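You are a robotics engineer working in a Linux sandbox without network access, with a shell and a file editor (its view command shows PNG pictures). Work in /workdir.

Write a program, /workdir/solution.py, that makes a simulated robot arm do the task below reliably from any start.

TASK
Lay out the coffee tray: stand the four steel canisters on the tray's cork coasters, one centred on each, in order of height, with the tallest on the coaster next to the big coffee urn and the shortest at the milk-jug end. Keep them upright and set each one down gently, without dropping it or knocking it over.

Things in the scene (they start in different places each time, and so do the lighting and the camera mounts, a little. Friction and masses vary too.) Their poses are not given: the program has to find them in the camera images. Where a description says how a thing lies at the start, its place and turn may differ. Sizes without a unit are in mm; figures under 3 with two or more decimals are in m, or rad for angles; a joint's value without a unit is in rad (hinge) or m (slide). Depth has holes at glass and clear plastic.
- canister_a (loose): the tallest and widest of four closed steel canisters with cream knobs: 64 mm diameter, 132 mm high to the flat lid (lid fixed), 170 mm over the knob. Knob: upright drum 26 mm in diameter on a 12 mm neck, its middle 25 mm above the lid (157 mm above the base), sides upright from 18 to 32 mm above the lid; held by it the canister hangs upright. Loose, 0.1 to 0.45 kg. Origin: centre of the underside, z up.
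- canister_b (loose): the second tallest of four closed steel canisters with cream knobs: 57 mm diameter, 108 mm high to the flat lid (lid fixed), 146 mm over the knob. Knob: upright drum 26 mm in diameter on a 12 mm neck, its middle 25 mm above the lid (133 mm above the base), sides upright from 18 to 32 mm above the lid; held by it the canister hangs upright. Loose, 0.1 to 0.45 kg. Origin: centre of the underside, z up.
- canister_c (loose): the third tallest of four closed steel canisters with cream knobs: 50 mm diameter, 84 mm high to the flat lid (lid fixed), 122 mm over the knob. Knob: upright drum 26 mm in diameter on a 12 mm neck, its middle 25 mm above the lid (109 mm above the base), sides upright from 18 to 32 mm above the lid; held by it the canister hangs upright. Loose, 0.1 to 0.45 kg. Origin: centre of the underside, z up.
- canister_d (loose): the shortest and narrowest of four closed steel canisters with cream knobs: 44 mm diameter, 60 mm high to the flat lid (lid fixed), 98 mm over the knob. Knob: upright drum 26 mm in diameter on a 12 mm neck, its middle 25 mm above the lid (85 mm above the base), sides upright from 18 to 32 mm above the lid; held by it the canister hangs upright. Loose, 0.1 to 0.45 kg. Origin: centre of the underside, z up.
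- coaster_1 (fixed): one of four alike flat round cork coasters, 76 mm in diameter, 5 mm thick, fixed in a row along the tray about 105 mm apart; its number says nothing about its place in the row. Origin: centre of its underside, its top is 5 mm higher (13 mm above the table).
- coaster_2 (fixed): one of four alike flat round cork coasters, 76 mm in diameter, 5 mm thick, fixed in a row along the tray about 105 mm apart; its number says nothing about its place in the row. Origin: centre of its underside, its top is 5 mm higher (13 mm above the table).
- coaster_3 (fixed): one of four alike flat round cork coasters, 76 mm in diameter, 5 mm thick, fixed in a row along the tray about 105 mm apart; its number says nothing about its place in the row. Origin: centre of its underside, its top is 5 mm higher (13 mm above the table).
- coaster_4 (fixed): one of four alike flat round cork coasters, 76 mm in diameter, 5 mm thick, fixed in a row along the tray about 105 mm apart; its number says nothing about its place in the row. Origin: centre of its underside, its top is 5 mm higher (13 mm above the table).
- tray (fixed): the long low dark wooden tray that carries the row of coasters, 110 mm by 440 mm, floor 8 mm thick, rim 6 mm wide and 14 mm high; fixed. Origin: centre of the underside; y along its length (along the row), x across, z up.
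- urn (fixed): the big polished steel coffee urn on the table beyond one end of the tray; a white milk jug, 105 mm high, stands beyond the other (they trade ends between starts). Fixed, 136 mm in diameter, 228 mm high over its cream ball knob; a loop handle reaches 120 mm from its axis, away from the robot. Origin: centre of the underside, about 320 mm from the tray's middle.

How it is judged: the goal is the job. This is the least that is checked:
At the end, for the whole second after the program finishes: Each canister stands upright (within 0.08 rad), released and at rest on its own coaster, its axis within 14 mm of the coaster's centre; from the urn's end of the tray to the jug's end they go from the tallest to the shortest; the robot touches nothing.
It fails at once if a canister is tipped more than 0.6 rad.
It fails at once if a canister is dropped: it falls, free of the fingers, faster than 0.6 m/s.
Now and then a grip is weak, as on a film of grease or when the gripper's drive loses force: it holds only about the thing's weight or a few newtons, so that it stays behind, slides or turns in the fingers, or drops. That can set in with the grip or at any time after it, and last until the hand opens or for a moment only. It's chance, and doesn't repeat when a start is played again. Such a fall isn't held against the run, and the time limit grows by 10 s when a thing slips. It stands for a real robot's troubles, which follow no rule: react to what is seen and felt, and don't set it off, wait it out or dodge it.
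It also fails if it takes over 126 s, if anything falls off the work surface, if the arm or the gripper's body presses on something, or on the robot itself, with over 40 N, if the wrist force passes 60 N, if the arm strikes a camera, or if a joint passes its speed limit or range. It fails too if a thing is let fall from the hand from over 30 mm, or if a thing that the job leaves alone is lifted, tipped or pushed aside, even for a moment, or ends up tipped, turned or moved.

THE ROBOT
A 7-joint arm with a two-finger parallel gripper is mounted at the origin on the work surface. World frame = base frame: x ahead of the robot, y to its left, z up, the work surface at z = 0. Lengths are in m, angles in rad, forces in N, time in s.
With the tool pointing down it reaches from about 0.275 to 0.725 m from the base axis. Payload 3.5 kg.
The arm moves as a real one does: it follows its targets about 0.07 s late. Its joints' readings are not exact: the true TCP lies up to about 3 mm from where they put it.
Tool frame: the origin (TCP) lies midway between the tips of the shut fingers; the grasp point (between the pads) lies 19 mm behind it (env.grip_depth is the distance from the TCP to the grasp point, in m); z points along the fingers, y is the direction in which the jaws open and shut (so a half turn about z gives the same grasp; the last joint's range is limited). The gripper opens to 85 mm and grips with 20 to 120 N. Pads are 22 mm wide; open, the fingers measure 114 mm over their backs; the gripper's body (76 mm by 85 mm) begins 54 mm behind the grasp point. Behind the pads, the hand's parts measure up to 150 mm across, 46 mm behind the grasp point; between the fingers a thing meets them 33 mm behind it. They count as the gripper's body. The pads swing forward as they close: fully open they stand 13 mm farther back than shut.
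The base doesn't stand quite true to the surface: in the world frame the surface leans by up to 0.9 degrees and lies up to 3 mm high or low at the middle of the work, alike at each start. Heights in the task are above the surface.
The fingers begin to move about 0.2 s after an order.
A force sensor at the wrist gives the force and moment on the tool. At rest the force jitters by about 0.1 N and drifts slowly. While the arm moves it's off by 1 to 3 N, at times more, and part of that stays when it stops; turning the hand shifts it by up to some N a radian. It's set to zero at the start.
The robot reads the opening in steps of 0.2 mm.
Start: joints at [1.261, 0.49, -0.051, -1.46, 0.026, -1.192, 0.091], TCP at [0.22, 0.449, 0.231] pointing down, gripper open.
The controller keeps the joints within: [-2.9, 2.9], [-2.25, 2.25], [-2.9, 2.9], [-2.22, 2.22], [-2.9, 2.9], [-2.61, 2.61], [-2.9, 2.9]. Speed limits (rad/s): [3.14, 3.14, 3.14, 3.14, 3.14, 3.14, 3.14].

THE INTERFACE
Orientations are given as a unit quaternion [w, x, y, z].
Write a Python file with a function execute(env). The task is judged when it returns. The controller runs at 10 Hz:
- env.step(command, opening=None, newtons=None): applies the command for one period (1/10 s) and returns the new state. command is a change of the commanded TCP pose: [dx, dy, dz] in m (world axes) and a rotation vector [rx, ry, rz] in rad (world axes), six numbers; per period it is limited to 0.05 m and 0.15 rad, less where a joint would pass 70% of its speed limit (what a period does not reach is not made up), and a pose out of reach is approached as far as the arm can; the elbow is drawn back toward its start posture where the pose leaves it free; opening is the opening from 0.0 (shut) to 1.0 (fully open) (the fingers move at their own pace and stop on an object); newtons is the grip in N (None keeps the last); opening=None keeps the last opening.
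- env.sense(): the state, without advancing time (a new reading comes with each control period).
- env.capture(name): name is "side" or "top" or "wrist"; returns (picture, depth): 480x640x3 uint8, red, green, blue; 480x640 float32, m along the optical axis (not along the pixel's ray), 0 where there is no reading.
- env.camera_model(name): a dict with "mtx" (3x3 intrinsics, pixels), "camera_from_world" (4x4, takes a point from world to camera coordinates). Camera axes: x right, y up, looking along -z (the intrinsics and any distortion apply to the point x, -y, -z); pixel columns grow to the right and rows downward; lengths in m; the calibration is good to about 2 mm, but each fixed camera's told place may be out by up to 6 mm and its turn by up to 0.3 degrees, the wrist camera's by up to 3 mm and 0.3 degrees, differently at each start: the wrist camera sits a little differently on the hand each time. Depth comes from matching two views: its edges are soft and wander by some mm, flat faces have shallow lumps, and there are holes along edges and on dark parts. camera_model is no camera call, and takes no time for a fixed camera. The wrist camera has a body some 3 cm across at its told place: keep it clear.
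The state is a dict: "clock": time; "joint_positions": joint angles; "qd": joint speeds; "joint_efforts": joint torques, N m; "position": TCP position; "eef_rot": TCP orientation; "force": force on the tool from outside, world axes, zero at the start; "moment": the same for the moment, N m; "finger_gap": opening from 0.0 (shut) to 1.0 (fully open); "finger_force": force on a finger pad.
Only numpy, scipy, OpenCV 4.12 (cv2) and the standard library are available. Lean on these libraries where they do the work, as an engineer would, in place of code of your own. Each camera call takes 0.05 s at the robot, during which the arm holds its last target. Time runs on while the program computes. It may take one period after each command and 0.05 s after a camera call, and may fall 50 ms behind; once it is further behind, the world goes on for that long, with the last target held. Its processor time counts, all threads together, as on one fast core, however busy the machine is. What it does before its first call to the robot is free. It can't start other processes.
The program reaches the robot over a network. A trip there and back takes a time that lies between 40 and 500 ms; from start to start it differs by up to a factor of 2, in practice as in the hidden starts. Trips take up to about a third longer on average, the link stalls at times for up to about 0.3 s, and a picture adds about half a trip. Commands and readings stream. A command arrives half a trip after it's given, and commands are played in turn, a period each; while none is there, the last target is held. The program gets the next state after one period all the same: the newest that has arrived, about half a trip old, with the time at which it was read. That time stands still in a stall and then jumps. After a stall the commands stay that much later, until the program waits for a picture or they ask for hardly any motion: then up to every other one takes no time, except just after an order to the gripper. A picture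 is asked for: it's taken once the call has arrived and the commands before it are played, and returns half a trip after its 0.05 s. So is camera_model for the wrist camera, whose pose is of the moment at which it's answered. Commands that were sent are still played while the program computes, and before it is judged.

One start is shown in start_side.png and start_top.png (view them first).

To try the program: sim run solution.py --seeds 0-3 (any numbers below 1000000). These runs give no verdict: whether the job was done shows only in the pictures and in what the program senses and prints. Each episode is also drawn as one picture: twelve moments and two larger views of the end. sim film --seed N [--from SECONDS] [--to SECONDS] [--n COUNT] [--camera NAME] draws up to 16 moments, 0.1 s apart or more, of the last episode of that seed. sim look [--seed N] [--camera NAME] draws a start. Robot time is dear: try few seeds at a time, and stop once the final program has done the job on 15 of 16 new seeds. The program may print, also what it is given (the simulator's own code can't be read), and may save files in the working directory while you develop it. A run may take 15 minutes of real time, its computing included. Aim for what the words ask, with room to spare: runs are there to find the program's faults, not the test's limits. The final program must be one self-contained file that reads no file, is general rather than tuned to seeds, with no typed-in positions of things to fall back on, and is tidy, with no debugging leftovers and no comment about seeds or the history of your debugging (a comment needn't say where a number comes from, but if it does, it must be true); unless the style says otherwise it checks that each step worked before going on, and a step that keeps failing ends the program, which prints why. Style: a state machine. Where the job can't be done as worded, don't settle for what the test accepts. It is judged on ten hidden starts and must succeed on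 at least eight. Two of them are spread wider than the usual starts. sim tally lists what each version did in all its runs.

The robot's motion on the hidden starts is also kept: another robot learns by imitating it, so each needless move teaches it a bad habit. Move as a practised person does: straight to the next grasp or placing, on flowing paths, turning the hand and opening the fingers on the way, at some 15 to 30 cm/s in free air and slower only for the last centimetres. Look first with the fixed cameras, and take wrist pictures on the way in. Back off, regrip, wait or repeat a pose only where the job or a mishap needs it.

View /workdir/start_side.png

View /workdir/start_top.png

```bash
cd /workdir; ls -la; sim --help; sim run --help; sim look --help; sim film --help; nproc; python3 -c "import numpy,scipy,cv2;print(numpy.__version__,scipy.__version__,cv2.__version__)"
```

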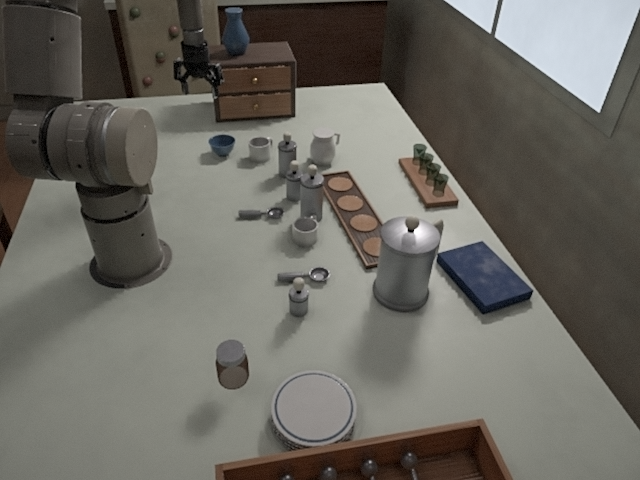

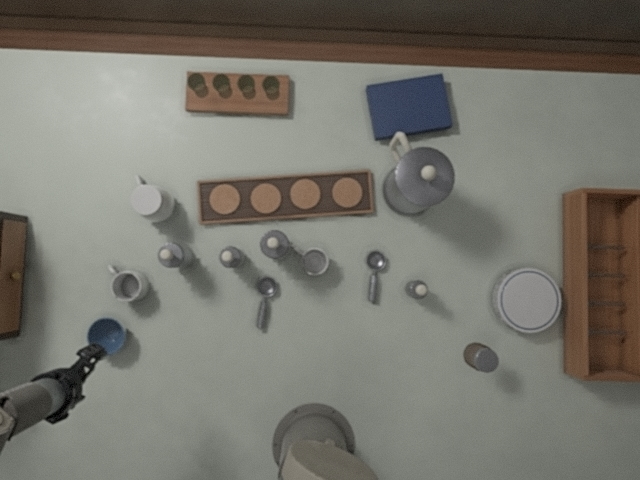

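```text
total 784
drwxr-xr-x  3 agent agent   4096 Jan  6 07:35 .
drwxr-xr-x 23 root  root    4096 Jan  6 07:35 ..
drwxr-xr-x  2 agent agent   4096 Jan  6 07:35 pics
-rw-r--r--  1 agent agent 393730 Jan  1  1970 start_side.png
-rw-r--r--  1 agent agent 390965 Jan  1  1970 start_top.png
usage: sim [-h] {run,look,film,tally} ...

positional arguments:
  {run,look,film,tally}

options:
  -h, --help            show this help message and exit
usage: sim run [-h] [--seeds SEEDS] [--film] program

positional arguments:
  program

options:
  -h, --help     show this help message and exit
  --seeds SEEDS
  --film
usage: sim look [-h] [--seed SEED] [--camera CAMERA]

options:
  -h, --help       show this help message and exit
  --seed SEED
  --camera CAMERA
usage: sim film [-h] [--seed SEED] [--from START] [--to STOP] [--n N]
                [--camera CAMERA]

options:
  -h, --help       show this help message and exit
  --seed SEED
  --from START
  --to STOP
  --n N
  --camera CAMERA
4
2.3.5 1.16.1 4.12.0
```

```bash
cd /workdir; mkdir -p data; cat > grab.py <<'E'
import numpy as np, pickle, time, os
def execute(env):
    out={}
    s=env.sense(); print(s, env.grip_depth)
    for n in ("top","side","wrist"):
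        out[n]=env.capture(n)+(env.camera_model(n),)
        print(n, env.sense()['clock'])
    out['s']=s
    k=len(os.listdir('/workdir/data'))
    import hashlib
    h=hashlib.md5(out['top'][2]['camera_from_world'].tobytes()).hexdigest()[:6]
    pickle.dump(out,open(f'/workdir/data/g_{h}.pkl','wb'))
    print(h)
    np.set_printoptions(precision=4,suppress=True)
    for n in ("top","side","wrist"): print(n,out[n][2]['mtx'],np.linalg.inv(out[n][2]['camera_from_world']), out[n][2].keys())
E
sim run grab.py --seeds 0-1; ls data pics
```

```text
seed 0: ran (1.69 s)
  peaks (forces smoothed over 0.04 s; joint_speed as a share of its limit): {'wrist_N': 0.23, 'joint_speed': 0.0}
  printed:
    {'clock': 0.0, 'joint_positions': array([ 1.26161385,  0.49767765, -0.04880151, -1.46663024,  0.02674206,
           -1.19230751,  0.0911085 ]), 'qd': array([-0.00206042,  0.00384371,  0.00019231, -0.00345542,  0.00225852,
            0.00434752,  0.00031632]), 'joint_efforts': array([-9.74312620e-01, -6.39307901e+01, -7.74134122e+00,  2.28858843e+01,
           -2.01500464e+00, -8.34458875e-02,  5.88315186e-03]), 'position': array([0.21705616, 0.44603675, 0.22522702]), 'eef_rot': array([ 0.0037966 ,  0.84792464,  0.53006734, -0.00616485]), 'force': array([0., 0., 0.]), 'moment': array([-0.00299726, -0.00193874, -0.00450836]), 'finger_force': 0.0, 'finger_gap': 1.0} 0.0187
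    top 0.0917
    side 0.2167
    wrist 0.375
    6e1f46
    top [[472.3789   0.     326.2294]
     [  0.     472.3789 241.4452]
     [  0.       0.       1.    ]] [[-0.0073  0.9989 -0.0472  0.444 ]
     [-1.     -0.0071  0.005  -0.0048]
     [ 0.0047  0.0473  0.9989  1.1805]
     [ 0.      0.      0.      1.    ]] dict_keys(['mtx', 'camera_from_world'])
    side [[528.5999   0.     312.9243]
     [  0.     528.5999 229.0628]
     [  0.       0.       1.    ]] [[ 0.9744  0.1437 -0.173   0.2549]
     [-0.2248  0.5996 -0.7681 -1.0906]
     [-0.0066  0.7873  0.6165  0.909 ]
     [ 0.      0.      0.      1.    ]] dict_keys(['mtx', 'camera_from_world'])
    wrist [[477.5562   0.     312.6043]
     [  0.     477.5562 239.2733]
     [  0.       0.       1.    ]] [[ 0.8988  0.419   0.1288  0.2401]
     [-0.4384  0.8597  0.2621  0.5167]
     [-0.0008 -0.292   0.9564  0.3659]
     [ 0.      0.      0.      1.    ]] dict_keys(['mtx', 'camera_from_world'])
seed 1: ran (1.78 s)
  peaks (forces smoothed over 0.04 s; joint_speed as a share of its limit): {'wrist_N': 0.23, 'joint_speed': 0.0}
  printed:
    {'clock': 0.0, 'joint_positions': array([ 1.26161968,  0.497683  , -0.04880965, -1.46663605,  0.0267437 ,
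           -1.19229208,  0.09109697]), 'qd': array([-0.00164555,  0.00489732,  0.00560505, -0.00100109,  0.00261464,
            0.00219404,  0.00112912]), 'joint_efforts': array([-9.73455638e-01, -6.39244134e+01, -7.73827567e+00,  2.28934751e+01,
           -2.00932430e+00, -8.09967636e-02,  5.78330889e-03]), 'position': array([0.21705723, 0.44603758, 0.2252232 ]), 'eef_rot': array([ 0.00379627,  0.84792216,  0.53007134, -0.00616227]), 'force': array([0., 0., 0.]), 'moment': array([ 0.0044489 , -0.01017887,  0.00301152]), 'finger_force': 0.0, 'finger_gap': 1.0} 0.0187
    top 0.1167
    side 0.2583
    wrist 0.4583
    424d72
    top [[472.3789   0.     326.2294]
     [  0.     472.3789 241.4452]
     [  0.       0.       1.    ]] [[-0.0202  0.9982 -0.0572  0.4268]
     [-0.9998 -0.0201  0.0017  0.0058]
     [ 0.0006  0.0573  0.9984  1.2018]
     [ 0.      0.      0.      1.    ]] dict_keys(['mtx', 'camera_from_world'])
    side [[528.5999   0.     312.9243]
     [  0.     528.5999 229.0628]
     [  0.       0.       1.    ]] [[ 0.9685  0.181  -0.1712  0.2546]
     [-0.2467  0.5993 -0.7615 -1.0763]
     [-0.0352  0.7798  0.6251  0.9234]
     [ 0.      0.      0.      1.    ]] dict_keys(['mtx', 'camera_from_world'])
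    wrist [[477.5562   0.     312.6043]
     [  0.     477.5562 239.2733]
     [  0.       0.       1.    ]] [[ 0.8988  0.4191  0.1287  0.2401]
     [-0.4384  0.8597  0.2621  0.5167]
     [-0.0008 -0.292   0.9564  0.366 ]
     [ 0.      0.      0.      1.    ]] dict_keys(['mtx', 'camera_from_world'])
2 run
data:
g_424d72.pkl
g_6e1f46.pkl

pics:
```

```bash
cd /workdir; sim run grab.py --seeds 2-11 | grep -E "^seed|^    [0-9a-f]{6}$|    (top|side|wrist) [0-9]" | paste - - - - -; ls pics . ; cat > viz.py <<'E'
import pickle,glob,cv2,numpy as np,os
fs=sorted(glob.glob('data/g_*.pkl'),key=os.path.getmtime)
ims=[pickle.load(open(f,'rb'))['top'][0][...,::-1] for f in fs]
cv2.imwrite('m1.png',np.vstack([np.hstack(ims[i:i+3]) for i in (0,3)]))
cv2.imwrite('m2.png',np.vstack([np.hstack(ims[i:i+3]) for i in (6,9)]))
d=pickle.load(open(fs[0],'rb'))
def cloud(rgb,dep,m):
    K=m['mtx'];T=np.linalg.inv(m['camera_from_world'])
    v,u=np.mgrid[:480,:640]
    p=np.stack([(u-K[0,2])/K[0,0]*dep,-(v-K[1,2])/K[1,1]*dep,-dep],-1)
    return p@T[:3,:3].T+T[:3,3]
r=[]
for n in('top','side','wrist'):
    P=cloud(*d[n]);h=cv2.applyColorMap(np.clip((P[...,2]+.02)/.22*255,0,255).astype('u1'),cv2.COLORMAP_TURBO);h[d[n][1]==0]=0
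    r.append(np.vstack([d[n][0][...,::-1],h]))
cv2.imwrite('m3.png',np.hstack(r))
E
python3 viz.py
```

View /workdir/m1.png

View /workdir/m2.png

View /workdir/m3.png

```text
seed 2: ran (1.75 s)	    top 0.1083	    side 0.2333	    wrist 0.425	    715a21
seed 3: ran (1.68 s)	    top 0.0917	    side 0.2083	    wrist 0.3667	    5f9219
seed 4: ran (1.68 s)	    top 0.1	    side 0.2083	    wrist 0.3667	    4ef21c
seed 5: ran (1.67 s)	    top 0.0917	    side 0.2083	    wrist 0.3583	    2f9d24
seed 6: ran (1.77 s)	    top 0.1167	    side 0.2583	    wrist 0.45	    acc56b
seed 7: ran (1.72 s)	    top 0.1	    side 0.225	    wrist 0.3917	    44aed1
seed 8: ran (1.74 s)	    top 0.1	    side 0.225	    wrist 0.4167	    6b201a
seed 9: ran (1.67 s)	    top 0.0833	    side 0.2083	    wrist 0.3583	    acae51
seed 10: ran (1.67 s)	    top 0.0917	    side 0.2083	    wrist 0.3583	    a63e7f
seed 11: ran (1.68 s)	    top 0.0917	    side 0.2167	    wrist 0.3667	    1d9c00
.:
data
grab.py
pics
start_side.png
start_top.png

pics:
```

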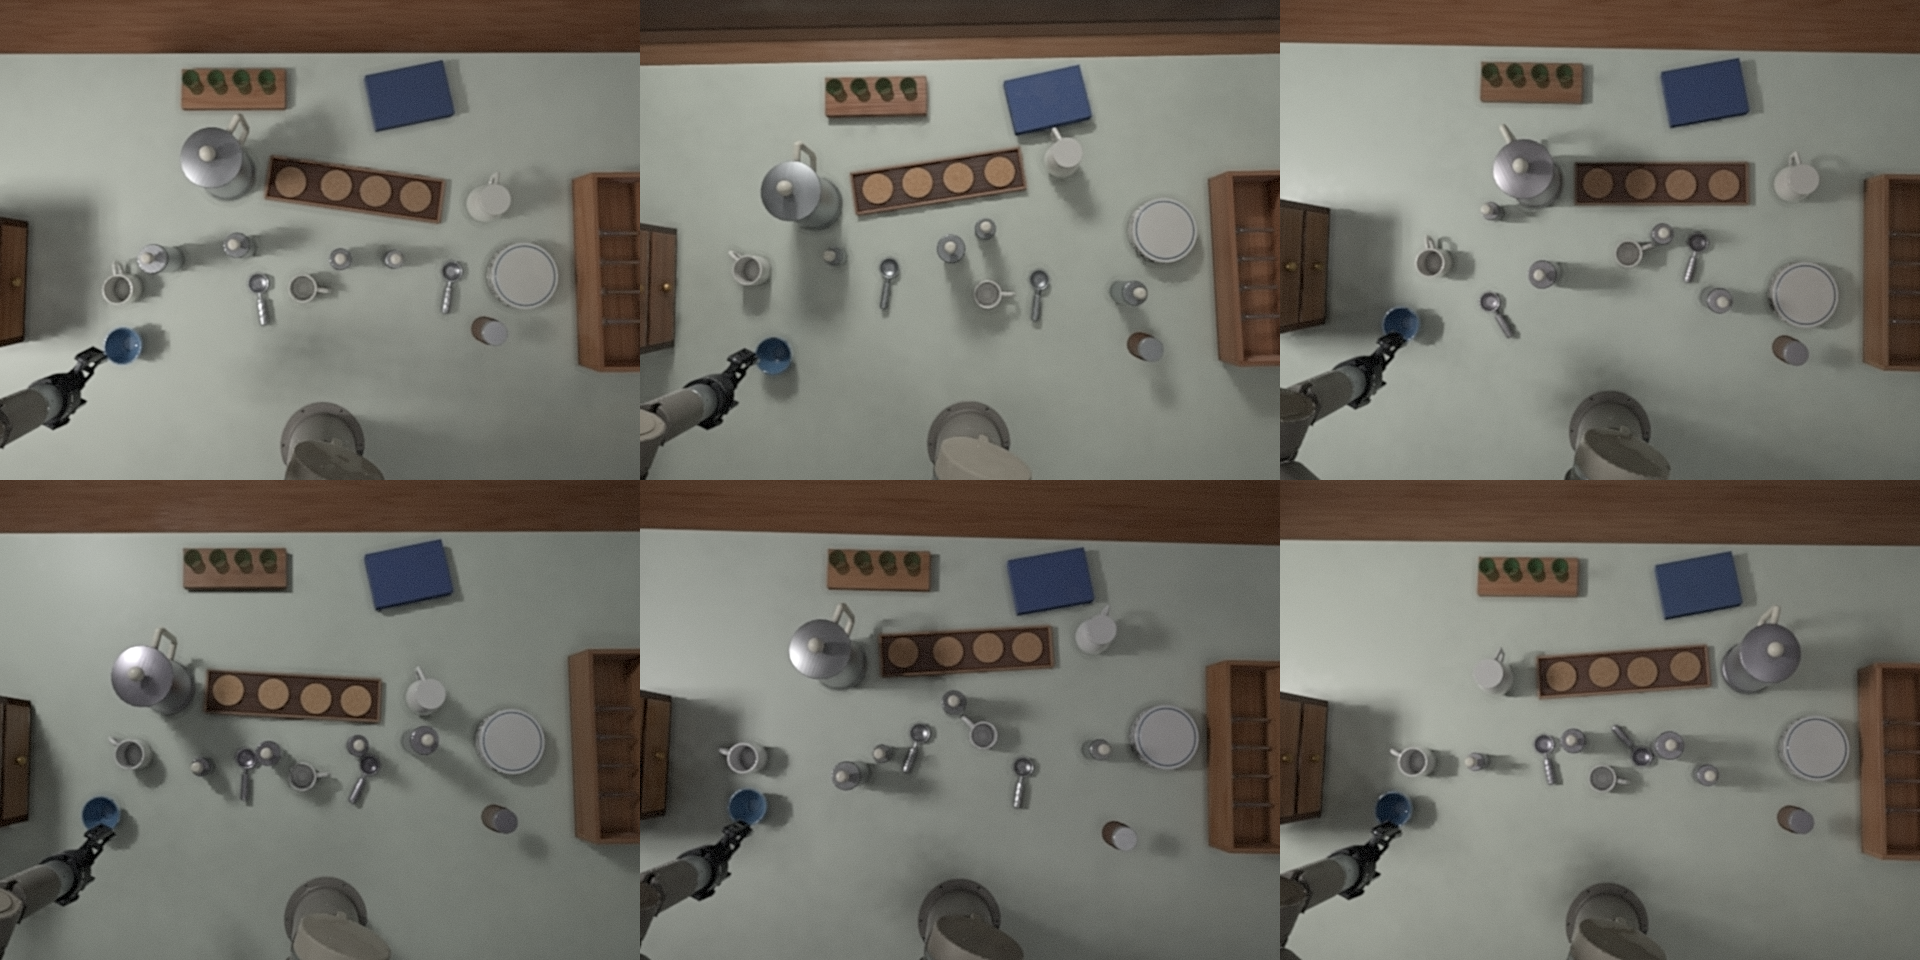

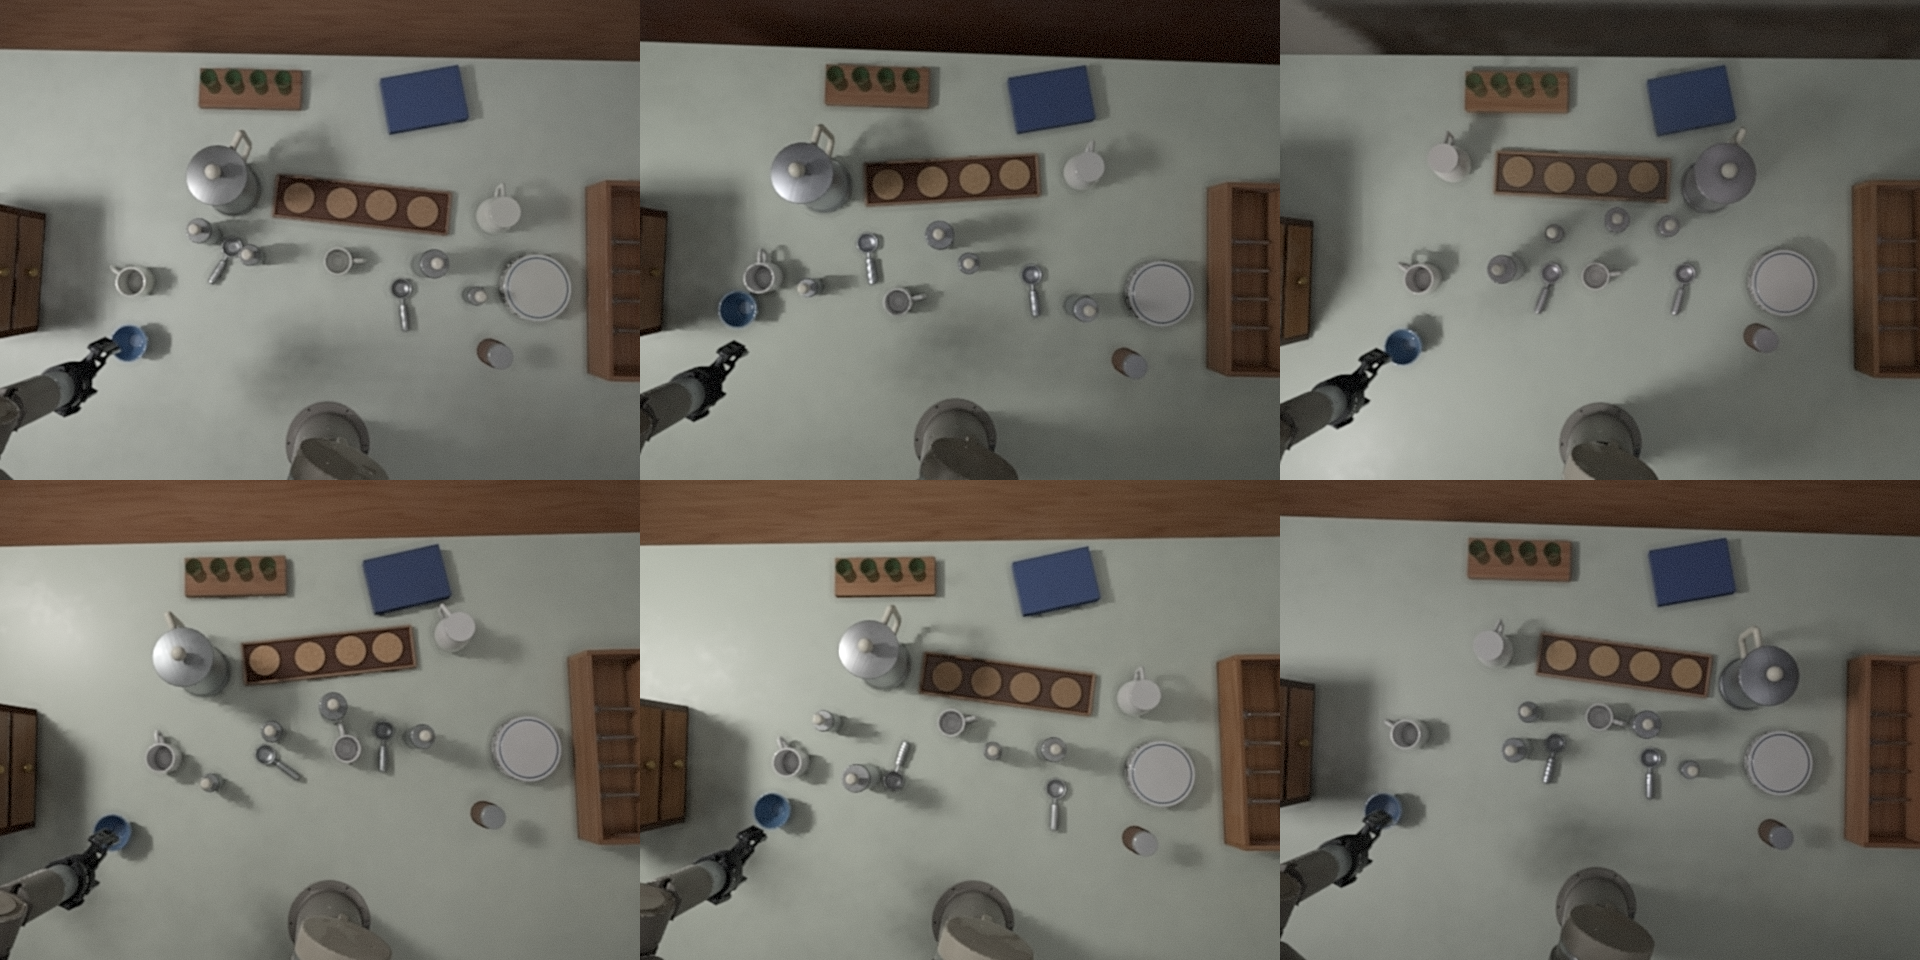

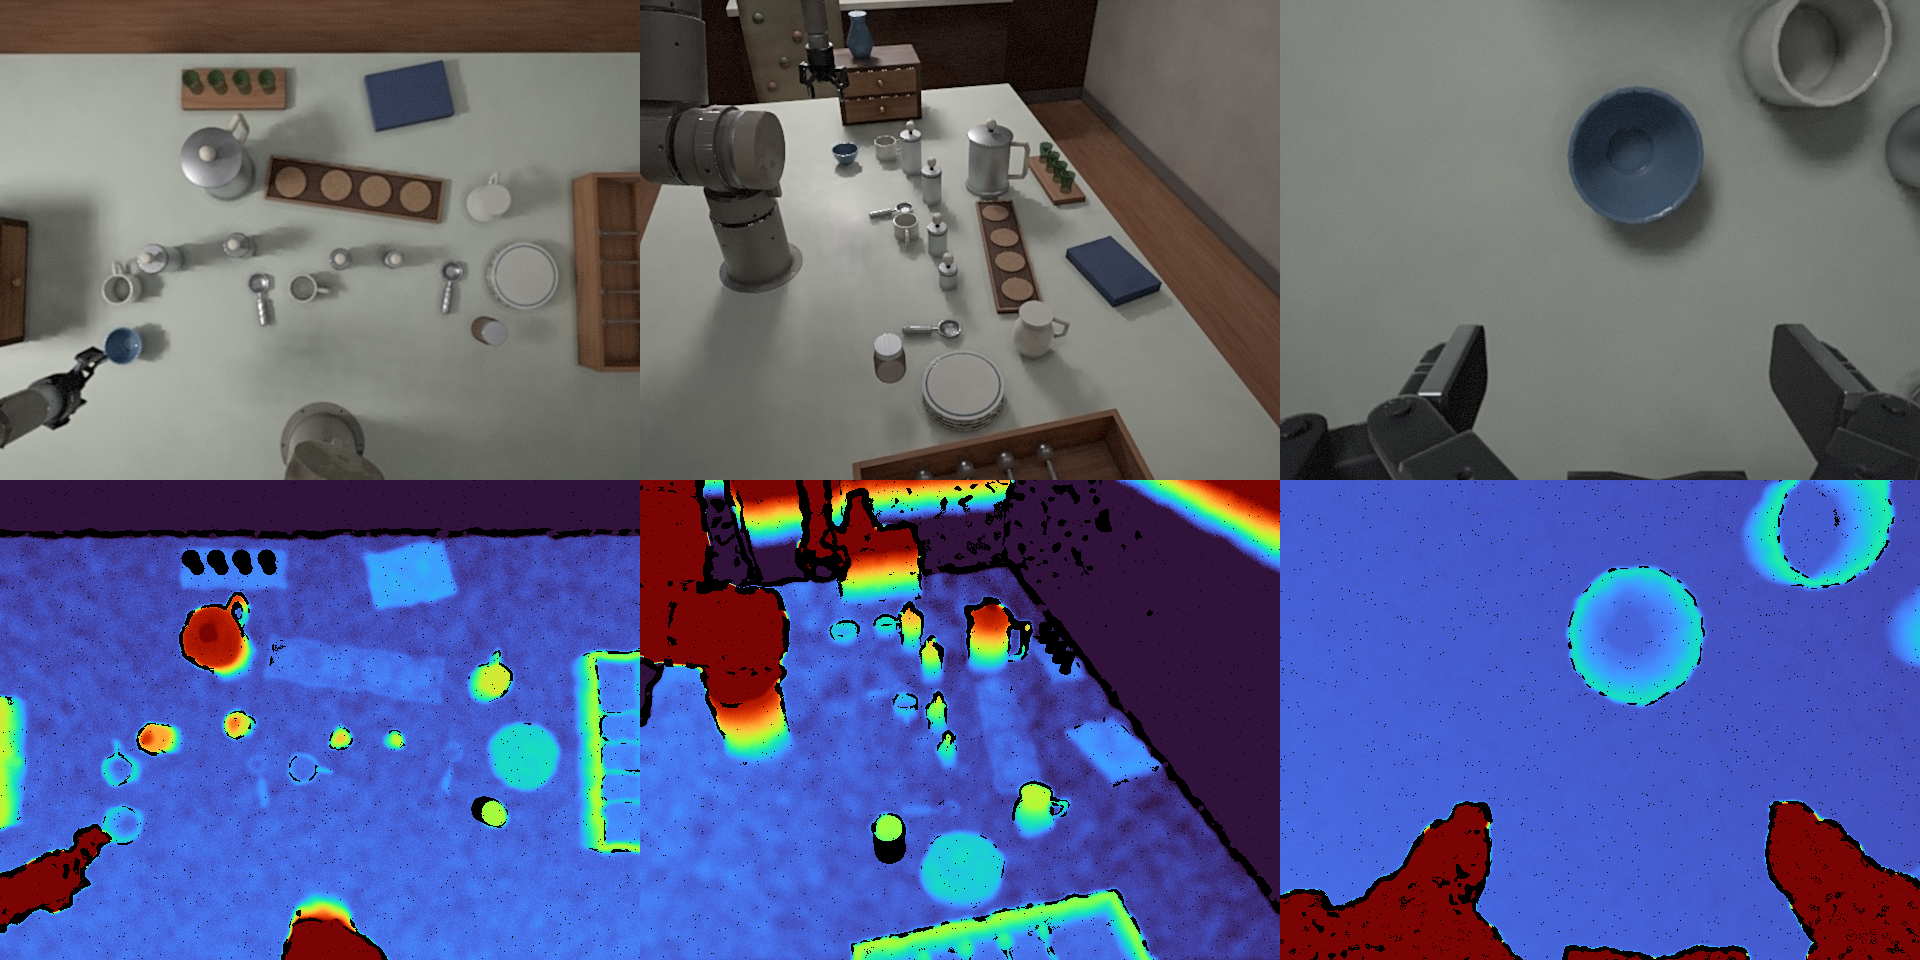

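```bash
cd /workdir; cat > common.py <<'E'
import pickle,glob,cv2,numpy as np,os
fs=sorted(glob.glob('data/g_*.pkl'),key=os.path.getmtime)
D=[pickle.load(open(f,'rb')) for f in fs]
def cloud(rgb,dep,m):
    K=m['mtx'];T=np.linalg.inv(m['camera_from_world'])
    v,u=np.mgrid[:480,:640]
    p=np.stack([(u-K[0,2])/K[0,0]*dep,-(v-K[1,2])/K[1,1]*dep,-dep],-1)
    return p@T[:3,:3].T+T[:3,3]
def plane(P,dep):
    m=(dep>0)&(abs(P[...,2])<.03)&(P[...,0]>.15)&(P[...,0]<.8)&(abs(P[...,1])<.55)
    Q=P[m];A=np.c_[Q[:,0]-.5,Q[:,1],np.ones(len(Q))];k=np.ones(len(Q),bool)
    for t in(.012,.008,.005,.004,.004):
        c=np.linalg.lstsq(A[k],Q[k,2],rcond=None)[0];k=abs(A@c-Q[:,2])<t
    return c,np.std((A@c-Q[:,2])[k])
E
cat > viz.py <<'E'
from common import *
np.set_printoptions(precision=4,suppress=True)
for d in D: print(*[plane(cloud(*d[n]),d[n][1]) for n in('top','side','wrist')])
r=[]
for k in (2,8):
    d=D[k];P=cloud(*d['top']);c,_=plane(P,d['top'][1]);H=P[...,2]-c[0]*(P[...,0]-.5)-c[1]*P[...,1]-c[2]
    h=cv2.applyColorMap(np.clip((H+.02)/.22*255,0,255).astype('u1'),cv2.COLORMAP_TURBO);h[d['top'][1]==0]=0
    r.append(np.hstack([cv2.resize(x[130:330,170:490],None,fx=3,fy=3,interpolation=cv2.INTER_NEAREST) for x in(d['top'][0][...,::-1],h)]))
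cv2.imwrite('m3.png',np.vstack(r))
from scipy.spatial.transform import Rotation as R
s=D[0]['s'];T=np.eye(4);T[:3,:3]=R.from_quat(s['eef_rot'],scalar_first=True).as_matrix();T[:3,3]=s['position']
print(T)
for d in D[:4]: print(np.linalg.inv(T)@np.linalg.inv(d['wrist'][2]['camera_from_world']))
E
python3 viz.py
```

View /workdir/m3.png

```text
(array([-0.0147, -0.001 ,  0.0025]), np.float64(0.0020489335303661774)) (array([-0.019 ,  0.0011, -0.0017]), np.float64(0.0020559106179540666)) (array([-0.0184, -0.0053, -0.0011]), np.float64(0.0008963008541726392))
(array([-0.0153,  0.0033, -0.004 ]), np.float64(0.002075920359272329)) (array([-0.0164, -0.0017, -0.0017]), np.float64(0.0020832175715320192)) (array([-0.0166, -0.0072, -0.0002]), np.float64(0.0008564894092014052))
(array([-0.0141, -0.0057,  0.0051]), np.float64(0.0020832856026016923)) (array([-0.012 , -0.0079, -0.0023]), np.float64(0.0020931633369196665)) (array([-0.0166, -0.0068,  0.0029]), np.float64(0.0009246848020445426))
(array([-0.014 , -0.0016,  0.0036]), np.float64(0.0020570695708019256)) (array([-0.0112,  0.003 ,  0.0065]), np.float64(0.0021320550258638205)) (array([-0.0132, -0.0062,  0.0001]), np.float64(0.000912255729124617))
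(array([-0.0088, -0.0023,  0.0001]), np.float64(0.0020836280892351107)) (array([-0.008 ,  0.0009,  0.0042]), np.float64(0.0020955280820493935)) (array([-0.0124, -0.0069,  0.0009]), np.float64(0.0008647233550678391))
(array([-0.015 , -0.0024, -0.0033]), np.float64(0.002081543977892885)) (array([-0.0167,  0.0014, -0.0008]), np.float64(0.0020989172149984718)) (array([-0.0149, -0.0065,  0.0001]), np.float64(0.0009370340178672654))
(array([-0.0106, -0.0032,  0.0075]), np.float64(0.0020584577628815497)) (array([-0.0129, -0.002 , -0.0017]), np.float64(0.0020971617063319523)) (array([-0.0147, -0.0092,  0.0027]), np.float64(0.0009033008066564972))
(array([-0.0125, -0.0017, -0.0008]), np.float64(0.0020696736693912358)) (array([-0.0118, -0.0028, -0.0011]), np.float64(0.0021247575372504695)) (array([-0.0107, -0.0073,  0.0045]), np.float64(0.0009347074042654391))
(array([-0.0119, -0.0067,  0.0042]), np.float64(0.002059722724910263)) (array([-0.011 , -0.0022,  0.006 ]), np.float64(0.0020802728097357105)) (array([-0.016 , -0.0068,  0.0024]), np.float64(0.0008877114247860964))
(array([-0.0119, -0.0029,  0.001 ]), np.float64(0.002082603165015417)) (array([-0.0163,  0.0035,  0.0023]), np.float64(0.0020859399639582272)) (array([-0.0123, -0.0045, -0.0007]), np.float64(0.0008742265316183185))
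(array([-0.0174, -0.0034,  0.0009]), np.float64(0.0020695990453890225)) (array([-0.0147,  0.0003,  0.0023]), np.float64(0.002110568166427375)) (array([-0.0101, -0.0093,  0.0015]), np.float64(0.0009193216541703639))
(array([-0.0134,  0.001 , -0.0049]), np.float64(0.0020755472961527096)) (array([-0.017 , -0.0002,  0.0053]), np.float64(0.0021084869154952028)) (array([-0.0165, -0.0053, -0.0026]), np.float64(0.0008853218737397905))
[[ 0.438   0.899  -0.0064  0.2171]
 [ 0.8989 -0.438  -0.013   0.446 ]
 [-0.0145 -0.0001 -0.9999  0.2252]
 [ 0.      0.      0.      1.    ]]
[[-0.0004  0.9605  0.2782  0.0716]
 [ 1.      0.0002  0.0008 -0.0103]
 [ 0.0008  0.2782 -0.9605 -0.1418]
 [ 0.      0.      0.      1.    ]]
[[-0.0004  0.9606  0.2781  0.0716]
 [ 1.      0.0002  0.0008 -0.0102]
 [ 0.0007  0.2781 -0.9606 -0.1418]
 [ 0.      0.      0.      1.    ]]
[[-0.0004  0.9605  0.2782  0.0716]
 [ 1.      0.0001  0.0008 -0.0103]
 [ 0.0008  0.2782 -0.9605 -0.1417]
 [ 0.      0.      0.      1.    ]]
[[-0.0004  0.9605  0.2782  0.0716]
 [ 1.      0.0001  0.0008 -0.0103]
 [ 0.0008  0.2782 -0.9605 -0.1417]
 [ 0.      0.      0.      1.    ]]
```

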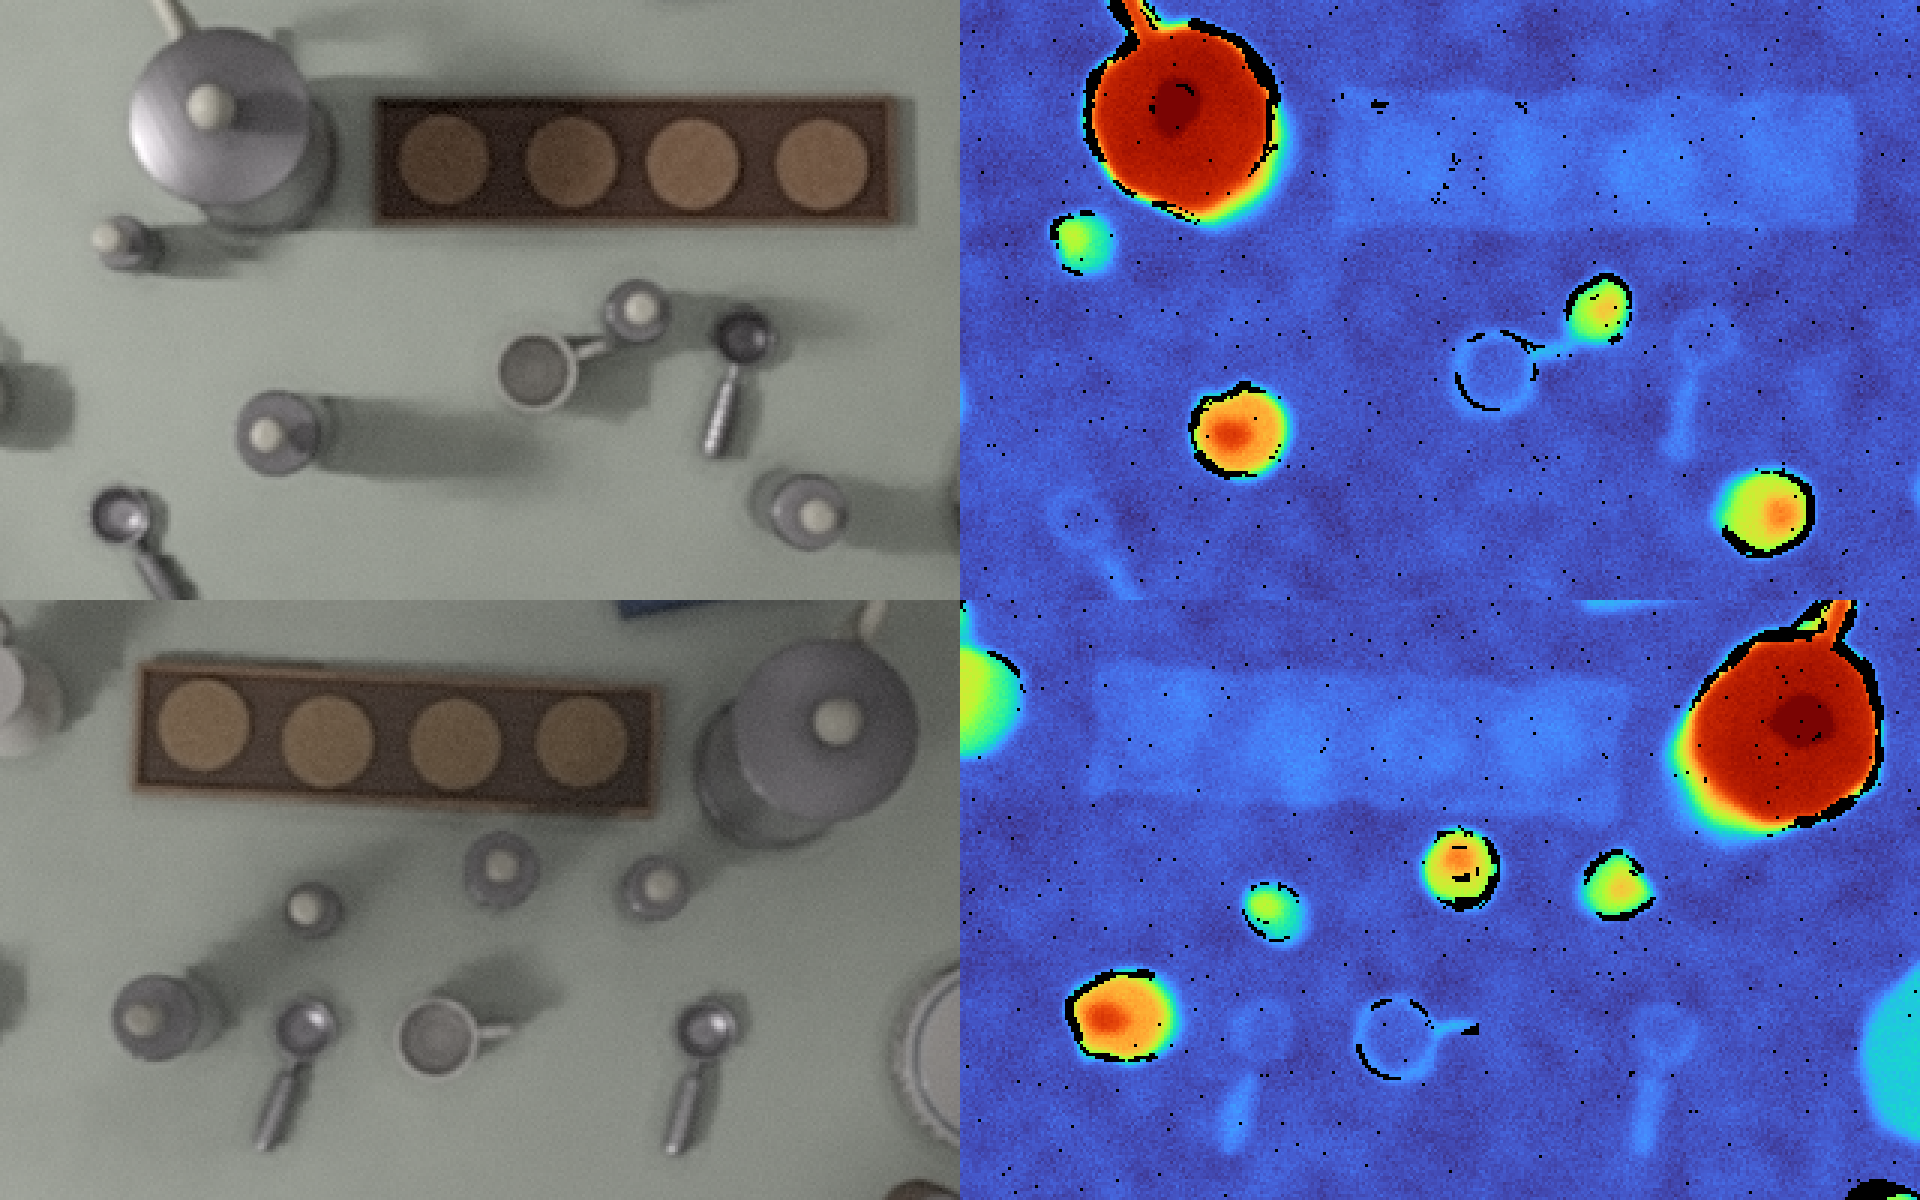

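```bash
cd /workdir; cat > percep.py <<'E'
from dataclasses import dataclass
from itertools import combinations

import cv2
import numpy as np
from scipy import ndimage
from scipy.optimize import least_squares, linear_sum_assignment
from scipy.spatial.transform import Rotation

SIZES = (("canister_a", 0.032, 0.132), ("canister_b", 0.0285, 0.108),
         ("canister_c", 0.025, 0.084), ("canister_d", 0.022, 0.060))
KNOB_RADIUS, KNOB_MIDDLE, KNOB_TOP = 0.013, 0.025, 0.038
COASTER_RADIUS, COASTER_TOP, COASTER_PITCH = 0.038, 0.013, 0.105
URN_FROM_TRAY = 0.32
REACH = (0.24, 0.76)

def ring(count):
    angle = np.arange(count) * 2 * np.pi / count
    return np.c_[np.cos(angle), np.sin(angle)]

class View:
    def __init__(self, picture, depth, mtx, world_from_camera):
        self.picture, self.depth, self.mtx, self.pose = picture, depth, mtx, world_from_camera
        self.plane = None
    def points(self, stride=1):
        v, u = np.mgrid[0:480:stride, 0:640:stride].astype(np.float32)
        d = self.depth[::stride, ::stride]; d=np.where(d > 0, d, np.nan)
        k = self.mtx
        local = np.stack([(u - k[0, 2]) / k[0, 0] * d, (k[1, 2] - v) / k[1, 1] * d, -d], -1)
        return local @ self.pose[:3, :3].T + self.pose[:3, 3]
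    def pixels(self, points):
        local = (points - self.pose[:3, 3]) @ self.pose[:3, :3]
        k = self.mtx
        return (k[0, 2] - k[0, 0] * local[..., 0] / local[..., 2], k[1, 2] + k[1, 1] * local[..., 1] / local[..., 2])
    def sample(self, image, points, how=cv2.INTER_LINEAR):
        u, v = self.pixels(points)
        return cv2.remap(image, np.atleast_2d(u).astype(np.float32), np.atleast_2d(v).astype(np.float32), how, borderValue=(np.nan,)*3)

def fit_table(points):
    p=points.reshape(-1,3)
    p=p[(abs(p[:,2])<.03)&(np.hypot(p[:,0],p[:,1])<REACH[1])&(p[:,0]>0.1)]
    a=np.c_[p[:,:2],np.ones(len(p))];keep=np.ones(len(p),bool)
    for band in (.012,.008,.005,.004,.004):
        c=np.linalg.lstsq(a[keep],p[keep,2],rcond=None)[0];keep=abs(a@c-p[:,2])<band
    return c
def at(plane,xy,h):
    xy=np.asarray(xy)
    return np.concatenate([xy,(xy@plane[:2]+plane[2]+h)[...,None]],-1)

def find_canisters(view,plane):
    P=view.points();H=(P[...,2]-P[...,:2]@plane[:2]-plane[2]).astype(np.float32)
    S=cv2.medianBlur(np.nan_to_num(H),3);S=cv2.GaussianBlur(S,(0,0),1)
    rho=np.hypot(P[...,0],P[...,1])
    pk=(S==cv2.dilate(S,np.ones((15,15))))&(S>.075)&(S<.2)
    out=[];cost=[]
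    for v,u in zip(*np.nonzero(pk)):
        w=np.s_[max(v-8,0):v+9,max(u-8,0):u+9]
        m=H[w]>S[v,u]-.012
        if m.sum()<8: continue
        xy=P[w][m][:,:2].mean(0)
        if not REACH[0]<np.hypot(*xy)<REACH[1]: continue
        row=[]
        for _,r,h in SIZES:
            lid=view.sample(H,at(plane,xy+ring(24)*(r+KNOB_RADIUS)/2,h),cv2.INTER_NEAREST)
            outer=view.sample(S,at(plane,xy+ring(24)*(r+.012),h),cv2.INTER_NEAREST)
            lid=lid[np.isfinite(lid)]
            row.append((S[v,u]-h-KNOB_TOP,np.median(lid)-h if len(lid) else 1,np.nanmedian(outer)-h))
        out.append(xy);cost.append(row)
    return np.array(out),np.array(cost)

def find_coasters(view,plane):
    step=.003
    x,y=np.meshgrid(np.arange(.2,.85,step),np.arange(-.6,.6,step),indexing='ij')
    G=at(plane,np.stack([x,y],-1),COASTER_TOP)
    rgb=np.nan_to_num(view.sample(view.picture.astype(np.float32),G))
    L=cv2.GaussianBlur(np.log(rgb[...,0]+8),(0,0),.8)
    gx,gy=np.gradient(L);mag=np.hypot(gx,gy)+.04
    n=int(COASTER_RADIUS/step)+3
    kx,ky=np.mgrid[-n:n+1,-n:n+1]*step;r=np.hypot(kx,ky)+1e-9
    w=np.exp(-((r-COASTER_RADIUS)/step)**2);w/=w.sum()
    sc=-cv2.filter2D(gx/mag,-1,w*kx/r)-cv2.filter2D(gy/mag,-1,w*ky/r)
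    pk=(sc==cv2.dilate(sc,np.ones((15,15))))&(sc>.22)
    return [(round(x[i,j],3),round(y[i,j],3),round(float(sc[i,j]),2),np.round(rgb[i-5:i+6,j-5:j+6].mean((0,1)))) for i,j in zip(*np.nonzero(pk))]
E
cat > t1.py <<'E'
from common import D
from percep import *
np.set_printoptions(precision=3,suppress=True,linewidth=200)
for d in D:
    v=View(d['top'][0],d['top'][1],d['top'][2]['mtx'],np.linalg.inv(d['top'][2]['camera_from_world']))
    pl=fit_table(v.points(4));xy,c=find_canisters(v,pl)
    t=abs(c[...,0])+abs(c[...,1])
    print('--')
    for i in np.argsort(t.min(1))[:6]: print(xy[i],t[i].argmin(),np.round(c[i,t[i].argmin()]*1e3))
    print([(float(a),float(b),c,list(map(int,e))) for a,b,c,e in find_coasters(v,pl)])
E
python3 t1.py
```

```text
--
[0.459 0.375] 0 [   0.    1. -129.]
[0.491 0.193] 1 [  -1.    3. -105.]
[ 0.453 -0.171] 3 [ -0.  -6. -59.]
[ 0.457 -0.041] 2 [ -3.  -7. -84.]
[ 0.309 -0.629] 3 [ -8.   4. -17.]
[ 0.209 -0.642] 3 [-12.   2. -38.]
[(0.269, 0.597, 0.29, [152, 154, 146]), (0.281, 0.555, 0.29, [159, 163, 154]), (0.32, 0.513, 0.32, [168, 172, 163]), (0.326, 0.471, 0.37, [173, 176, 167]), (0.332, 0.423, 0.3, [172, 176, 166]), (0.347, 0.099, 0.28, [156, 160, 150]), (0.374, -0.366, 0.31, [140, 144, 135]), (0.398, 0.114, 0.23, [144, 148, 139]), (0.404, -0.261, 0.26, [147, 151, 142]), (0.404, -0.09, 0.25, [153, 156, 147]), (0.407, 0.36, 0.24, [169, 172, 163]), (0.422, 0.213, 0.23, [162, 166, 156]), (0.422, 0.543, 0.23, [135, 137, 129]), (0.446, 0.105, 0.27, [162, 166, 156]), (0.449, 0.519, 0.24, [150, 152, 144]), (0.461, 0.018, 0.3, [157, 160, 151]), (0.464, 0.423, 0.23, [144, 142, 137]), (0.518, -0.066, 0.22, [154, 157, 148]), (0.521, -0.237, 0.34, [147, 150, 141]), (0.53, -0.156, 0.31, [149, 151, 142]), (0.548, -0.057, 0.23, [154, 157, 148]), (0.554, -0.024, 0.23, [152, 155, 146]), (0.554, 0.177, 0.24, [163, 167, 157]), (0.563, 0.21, 0.22, [165, 168, 159]), (0.566, 0.066, 0.32, [154, 157, 148]), (0.572, 0.108, 0.3, [156, 160, 150]), (0.59, -0.396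, 0.35, [157, 156, 148]), (0.59, 0.165, 0.25, [160, 164, 154]), (0.602, -0.432, 0.38, [149, 148, 142]), (0.611, -0.231, 0.81, [121, 96, 75]), (0.626, -0.132, 0.81, [123, 98, 77]), (0.641, -0.036, 0.82, [124, 99, 77]), (0.65, 0.078, 0.82, [110, 87, 67]), (0.65, 0.234, 0.25, [120, 122, 121]), (0.68, 0.213, 0.25, [109, 108, 108]), (0.689, 0.309, 0.34, [162, 162, 164]), (0.713, -0.099, 0.28, [146, 149, 140]), (0.743, 0.084, 0.23, [107, 109, 102]), (0.764, -0.267, 0.22, [145, 148, 140]), (0.788, 0.234, 0.32, [138, 138, 130]), (0.794, 0.147, 0.38, [154, 158, 148]), (0.794, 0.192, 0.37, [129, 129, 119]), (0.818, -0.093, 0.25, [145, 149, 141])]
--
[0.476 0.04 ] 0 [  -4.   -1. -131.]
[0.464 0.329] 3 [ -3.   2. -58.]
[ 0.524 -0.042] 2 [ -3.  -5. -82.]
[ 0.365 -0.384] 1 [  -4.   -6. -108.]
[ 0.345 -0.625] 3 [ -9.   7. -25.]
[ 0.313 -0.625] 3 [ -9.   7. -12.]
[(0.239, 0.414, 0.22, [129, 133, 125]), (0.263, -0.129, 0.22, [146, 150, 140]), (0.275, 0.546, 0.29, [136, 140, 131]), (0.299, 0.495, 0.27, [137, 140, 131]), (0.356, -0.123, 0.23, [138, 141, 132]), (0.362, -0.045, 0.41, [108, 107, 102]), (0.365, 0.159, 0.23, [153, 157, 147]), (0.389, 0.462, 0.3, [141, 145, 135]), (0.401, 0.255, 0.27, [154, 158, 148]), (0.422, -0.405, 0.29, [143, 147, 138]), (0.422, -0.123, 0.24, [148, 152, 142]), (0.425, -0.024, 0.29, [147, 151, 141]), (0.434, 0.264, 0.25, [154, 158, 148]), (0.524, 0.471, 0.3, [157, 162, 151]), (0.533, 0.297, 0.28, [154, 158, 148]), (0.548, 0.054, 0.27, [160, 165, 154]), (0.551, 0.018, 0.3, [159, 163, 153]), (0.563, -0.033, 0.26, [151, 155, 146]), (0.569, -0.093, 0.25, [157, 161, 150]), (0.626, -0.189, 0.25, [158, 162, 152]), (0.635, 0.228, 0.83, [154, 121, 93]), (0.65, 0.126, 0.83, [154, 122, 93]), (0.659, -0.177, 0.28, [159, 163, 152]), (0.662, 0.021, 0.82, [152, 120, 91]), (0.674, -0.084, 0.83, [151, 119, 90]), (0.674, 0.441, 0.33, [159, 162, 163]), (0.701, 0.435, 0.35, [187, 190, 188]), (0.707, -0.171, 0.39, [160, 164, 153]), (0.722, -0.258, 0.5, [167, 165, 159]), (0.734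, 0.117, 0.22, [168, 172, 162]), (0.746, -0.216, 0.27, [131, 132, 124]), (0.752, -0.255, 0.25, [150, 149, 143]), (0.764, -0.093, 0.35, [164, 168, 158]), (0.848, -0.357, 0.23, [156, 160, 150])]
--
[0.547 0.297] 3 [ -1.   1. -57.]
[0.398 0.158] 0 [  -3.    2. -129.]
[ 0.348 -0.251] 1 [  -4.   -2. -105.]
[ 0.5  -0.12] 2 [ -3.  -7. -83.]
[ 0.299 -0.638] 3 [-10.   5. -22.]
[0.712 0.24 ] 1 [ 15.   2. -84.]
/workdir/percep.py:83: RuntimeWarning: Mean of empty slice.
  return [(round(x[i,j],3),round(y[i,j],3),round(float(sc[i,j]),2),np.round(rgb[i-5:i+6,j-5:j+6].mean((0,1)))) for i,j in zip(*np.nonzero(pk))]
numpy/_core/_methods.py:136: RuntimeWarning: invalid value encountered in divide
  ret = um.true_divide(
Traceback (most recent call last):
  File "/workdir/t1.py", line 10, in <module>
    print([(float(a),float(b),c,list(map(int,e))) for a,b,c,e in find_coasters(v,pl)])
                                ~~~~^^^^^^^^^^^^
ValueError: cannot convert float NaN to integer
```

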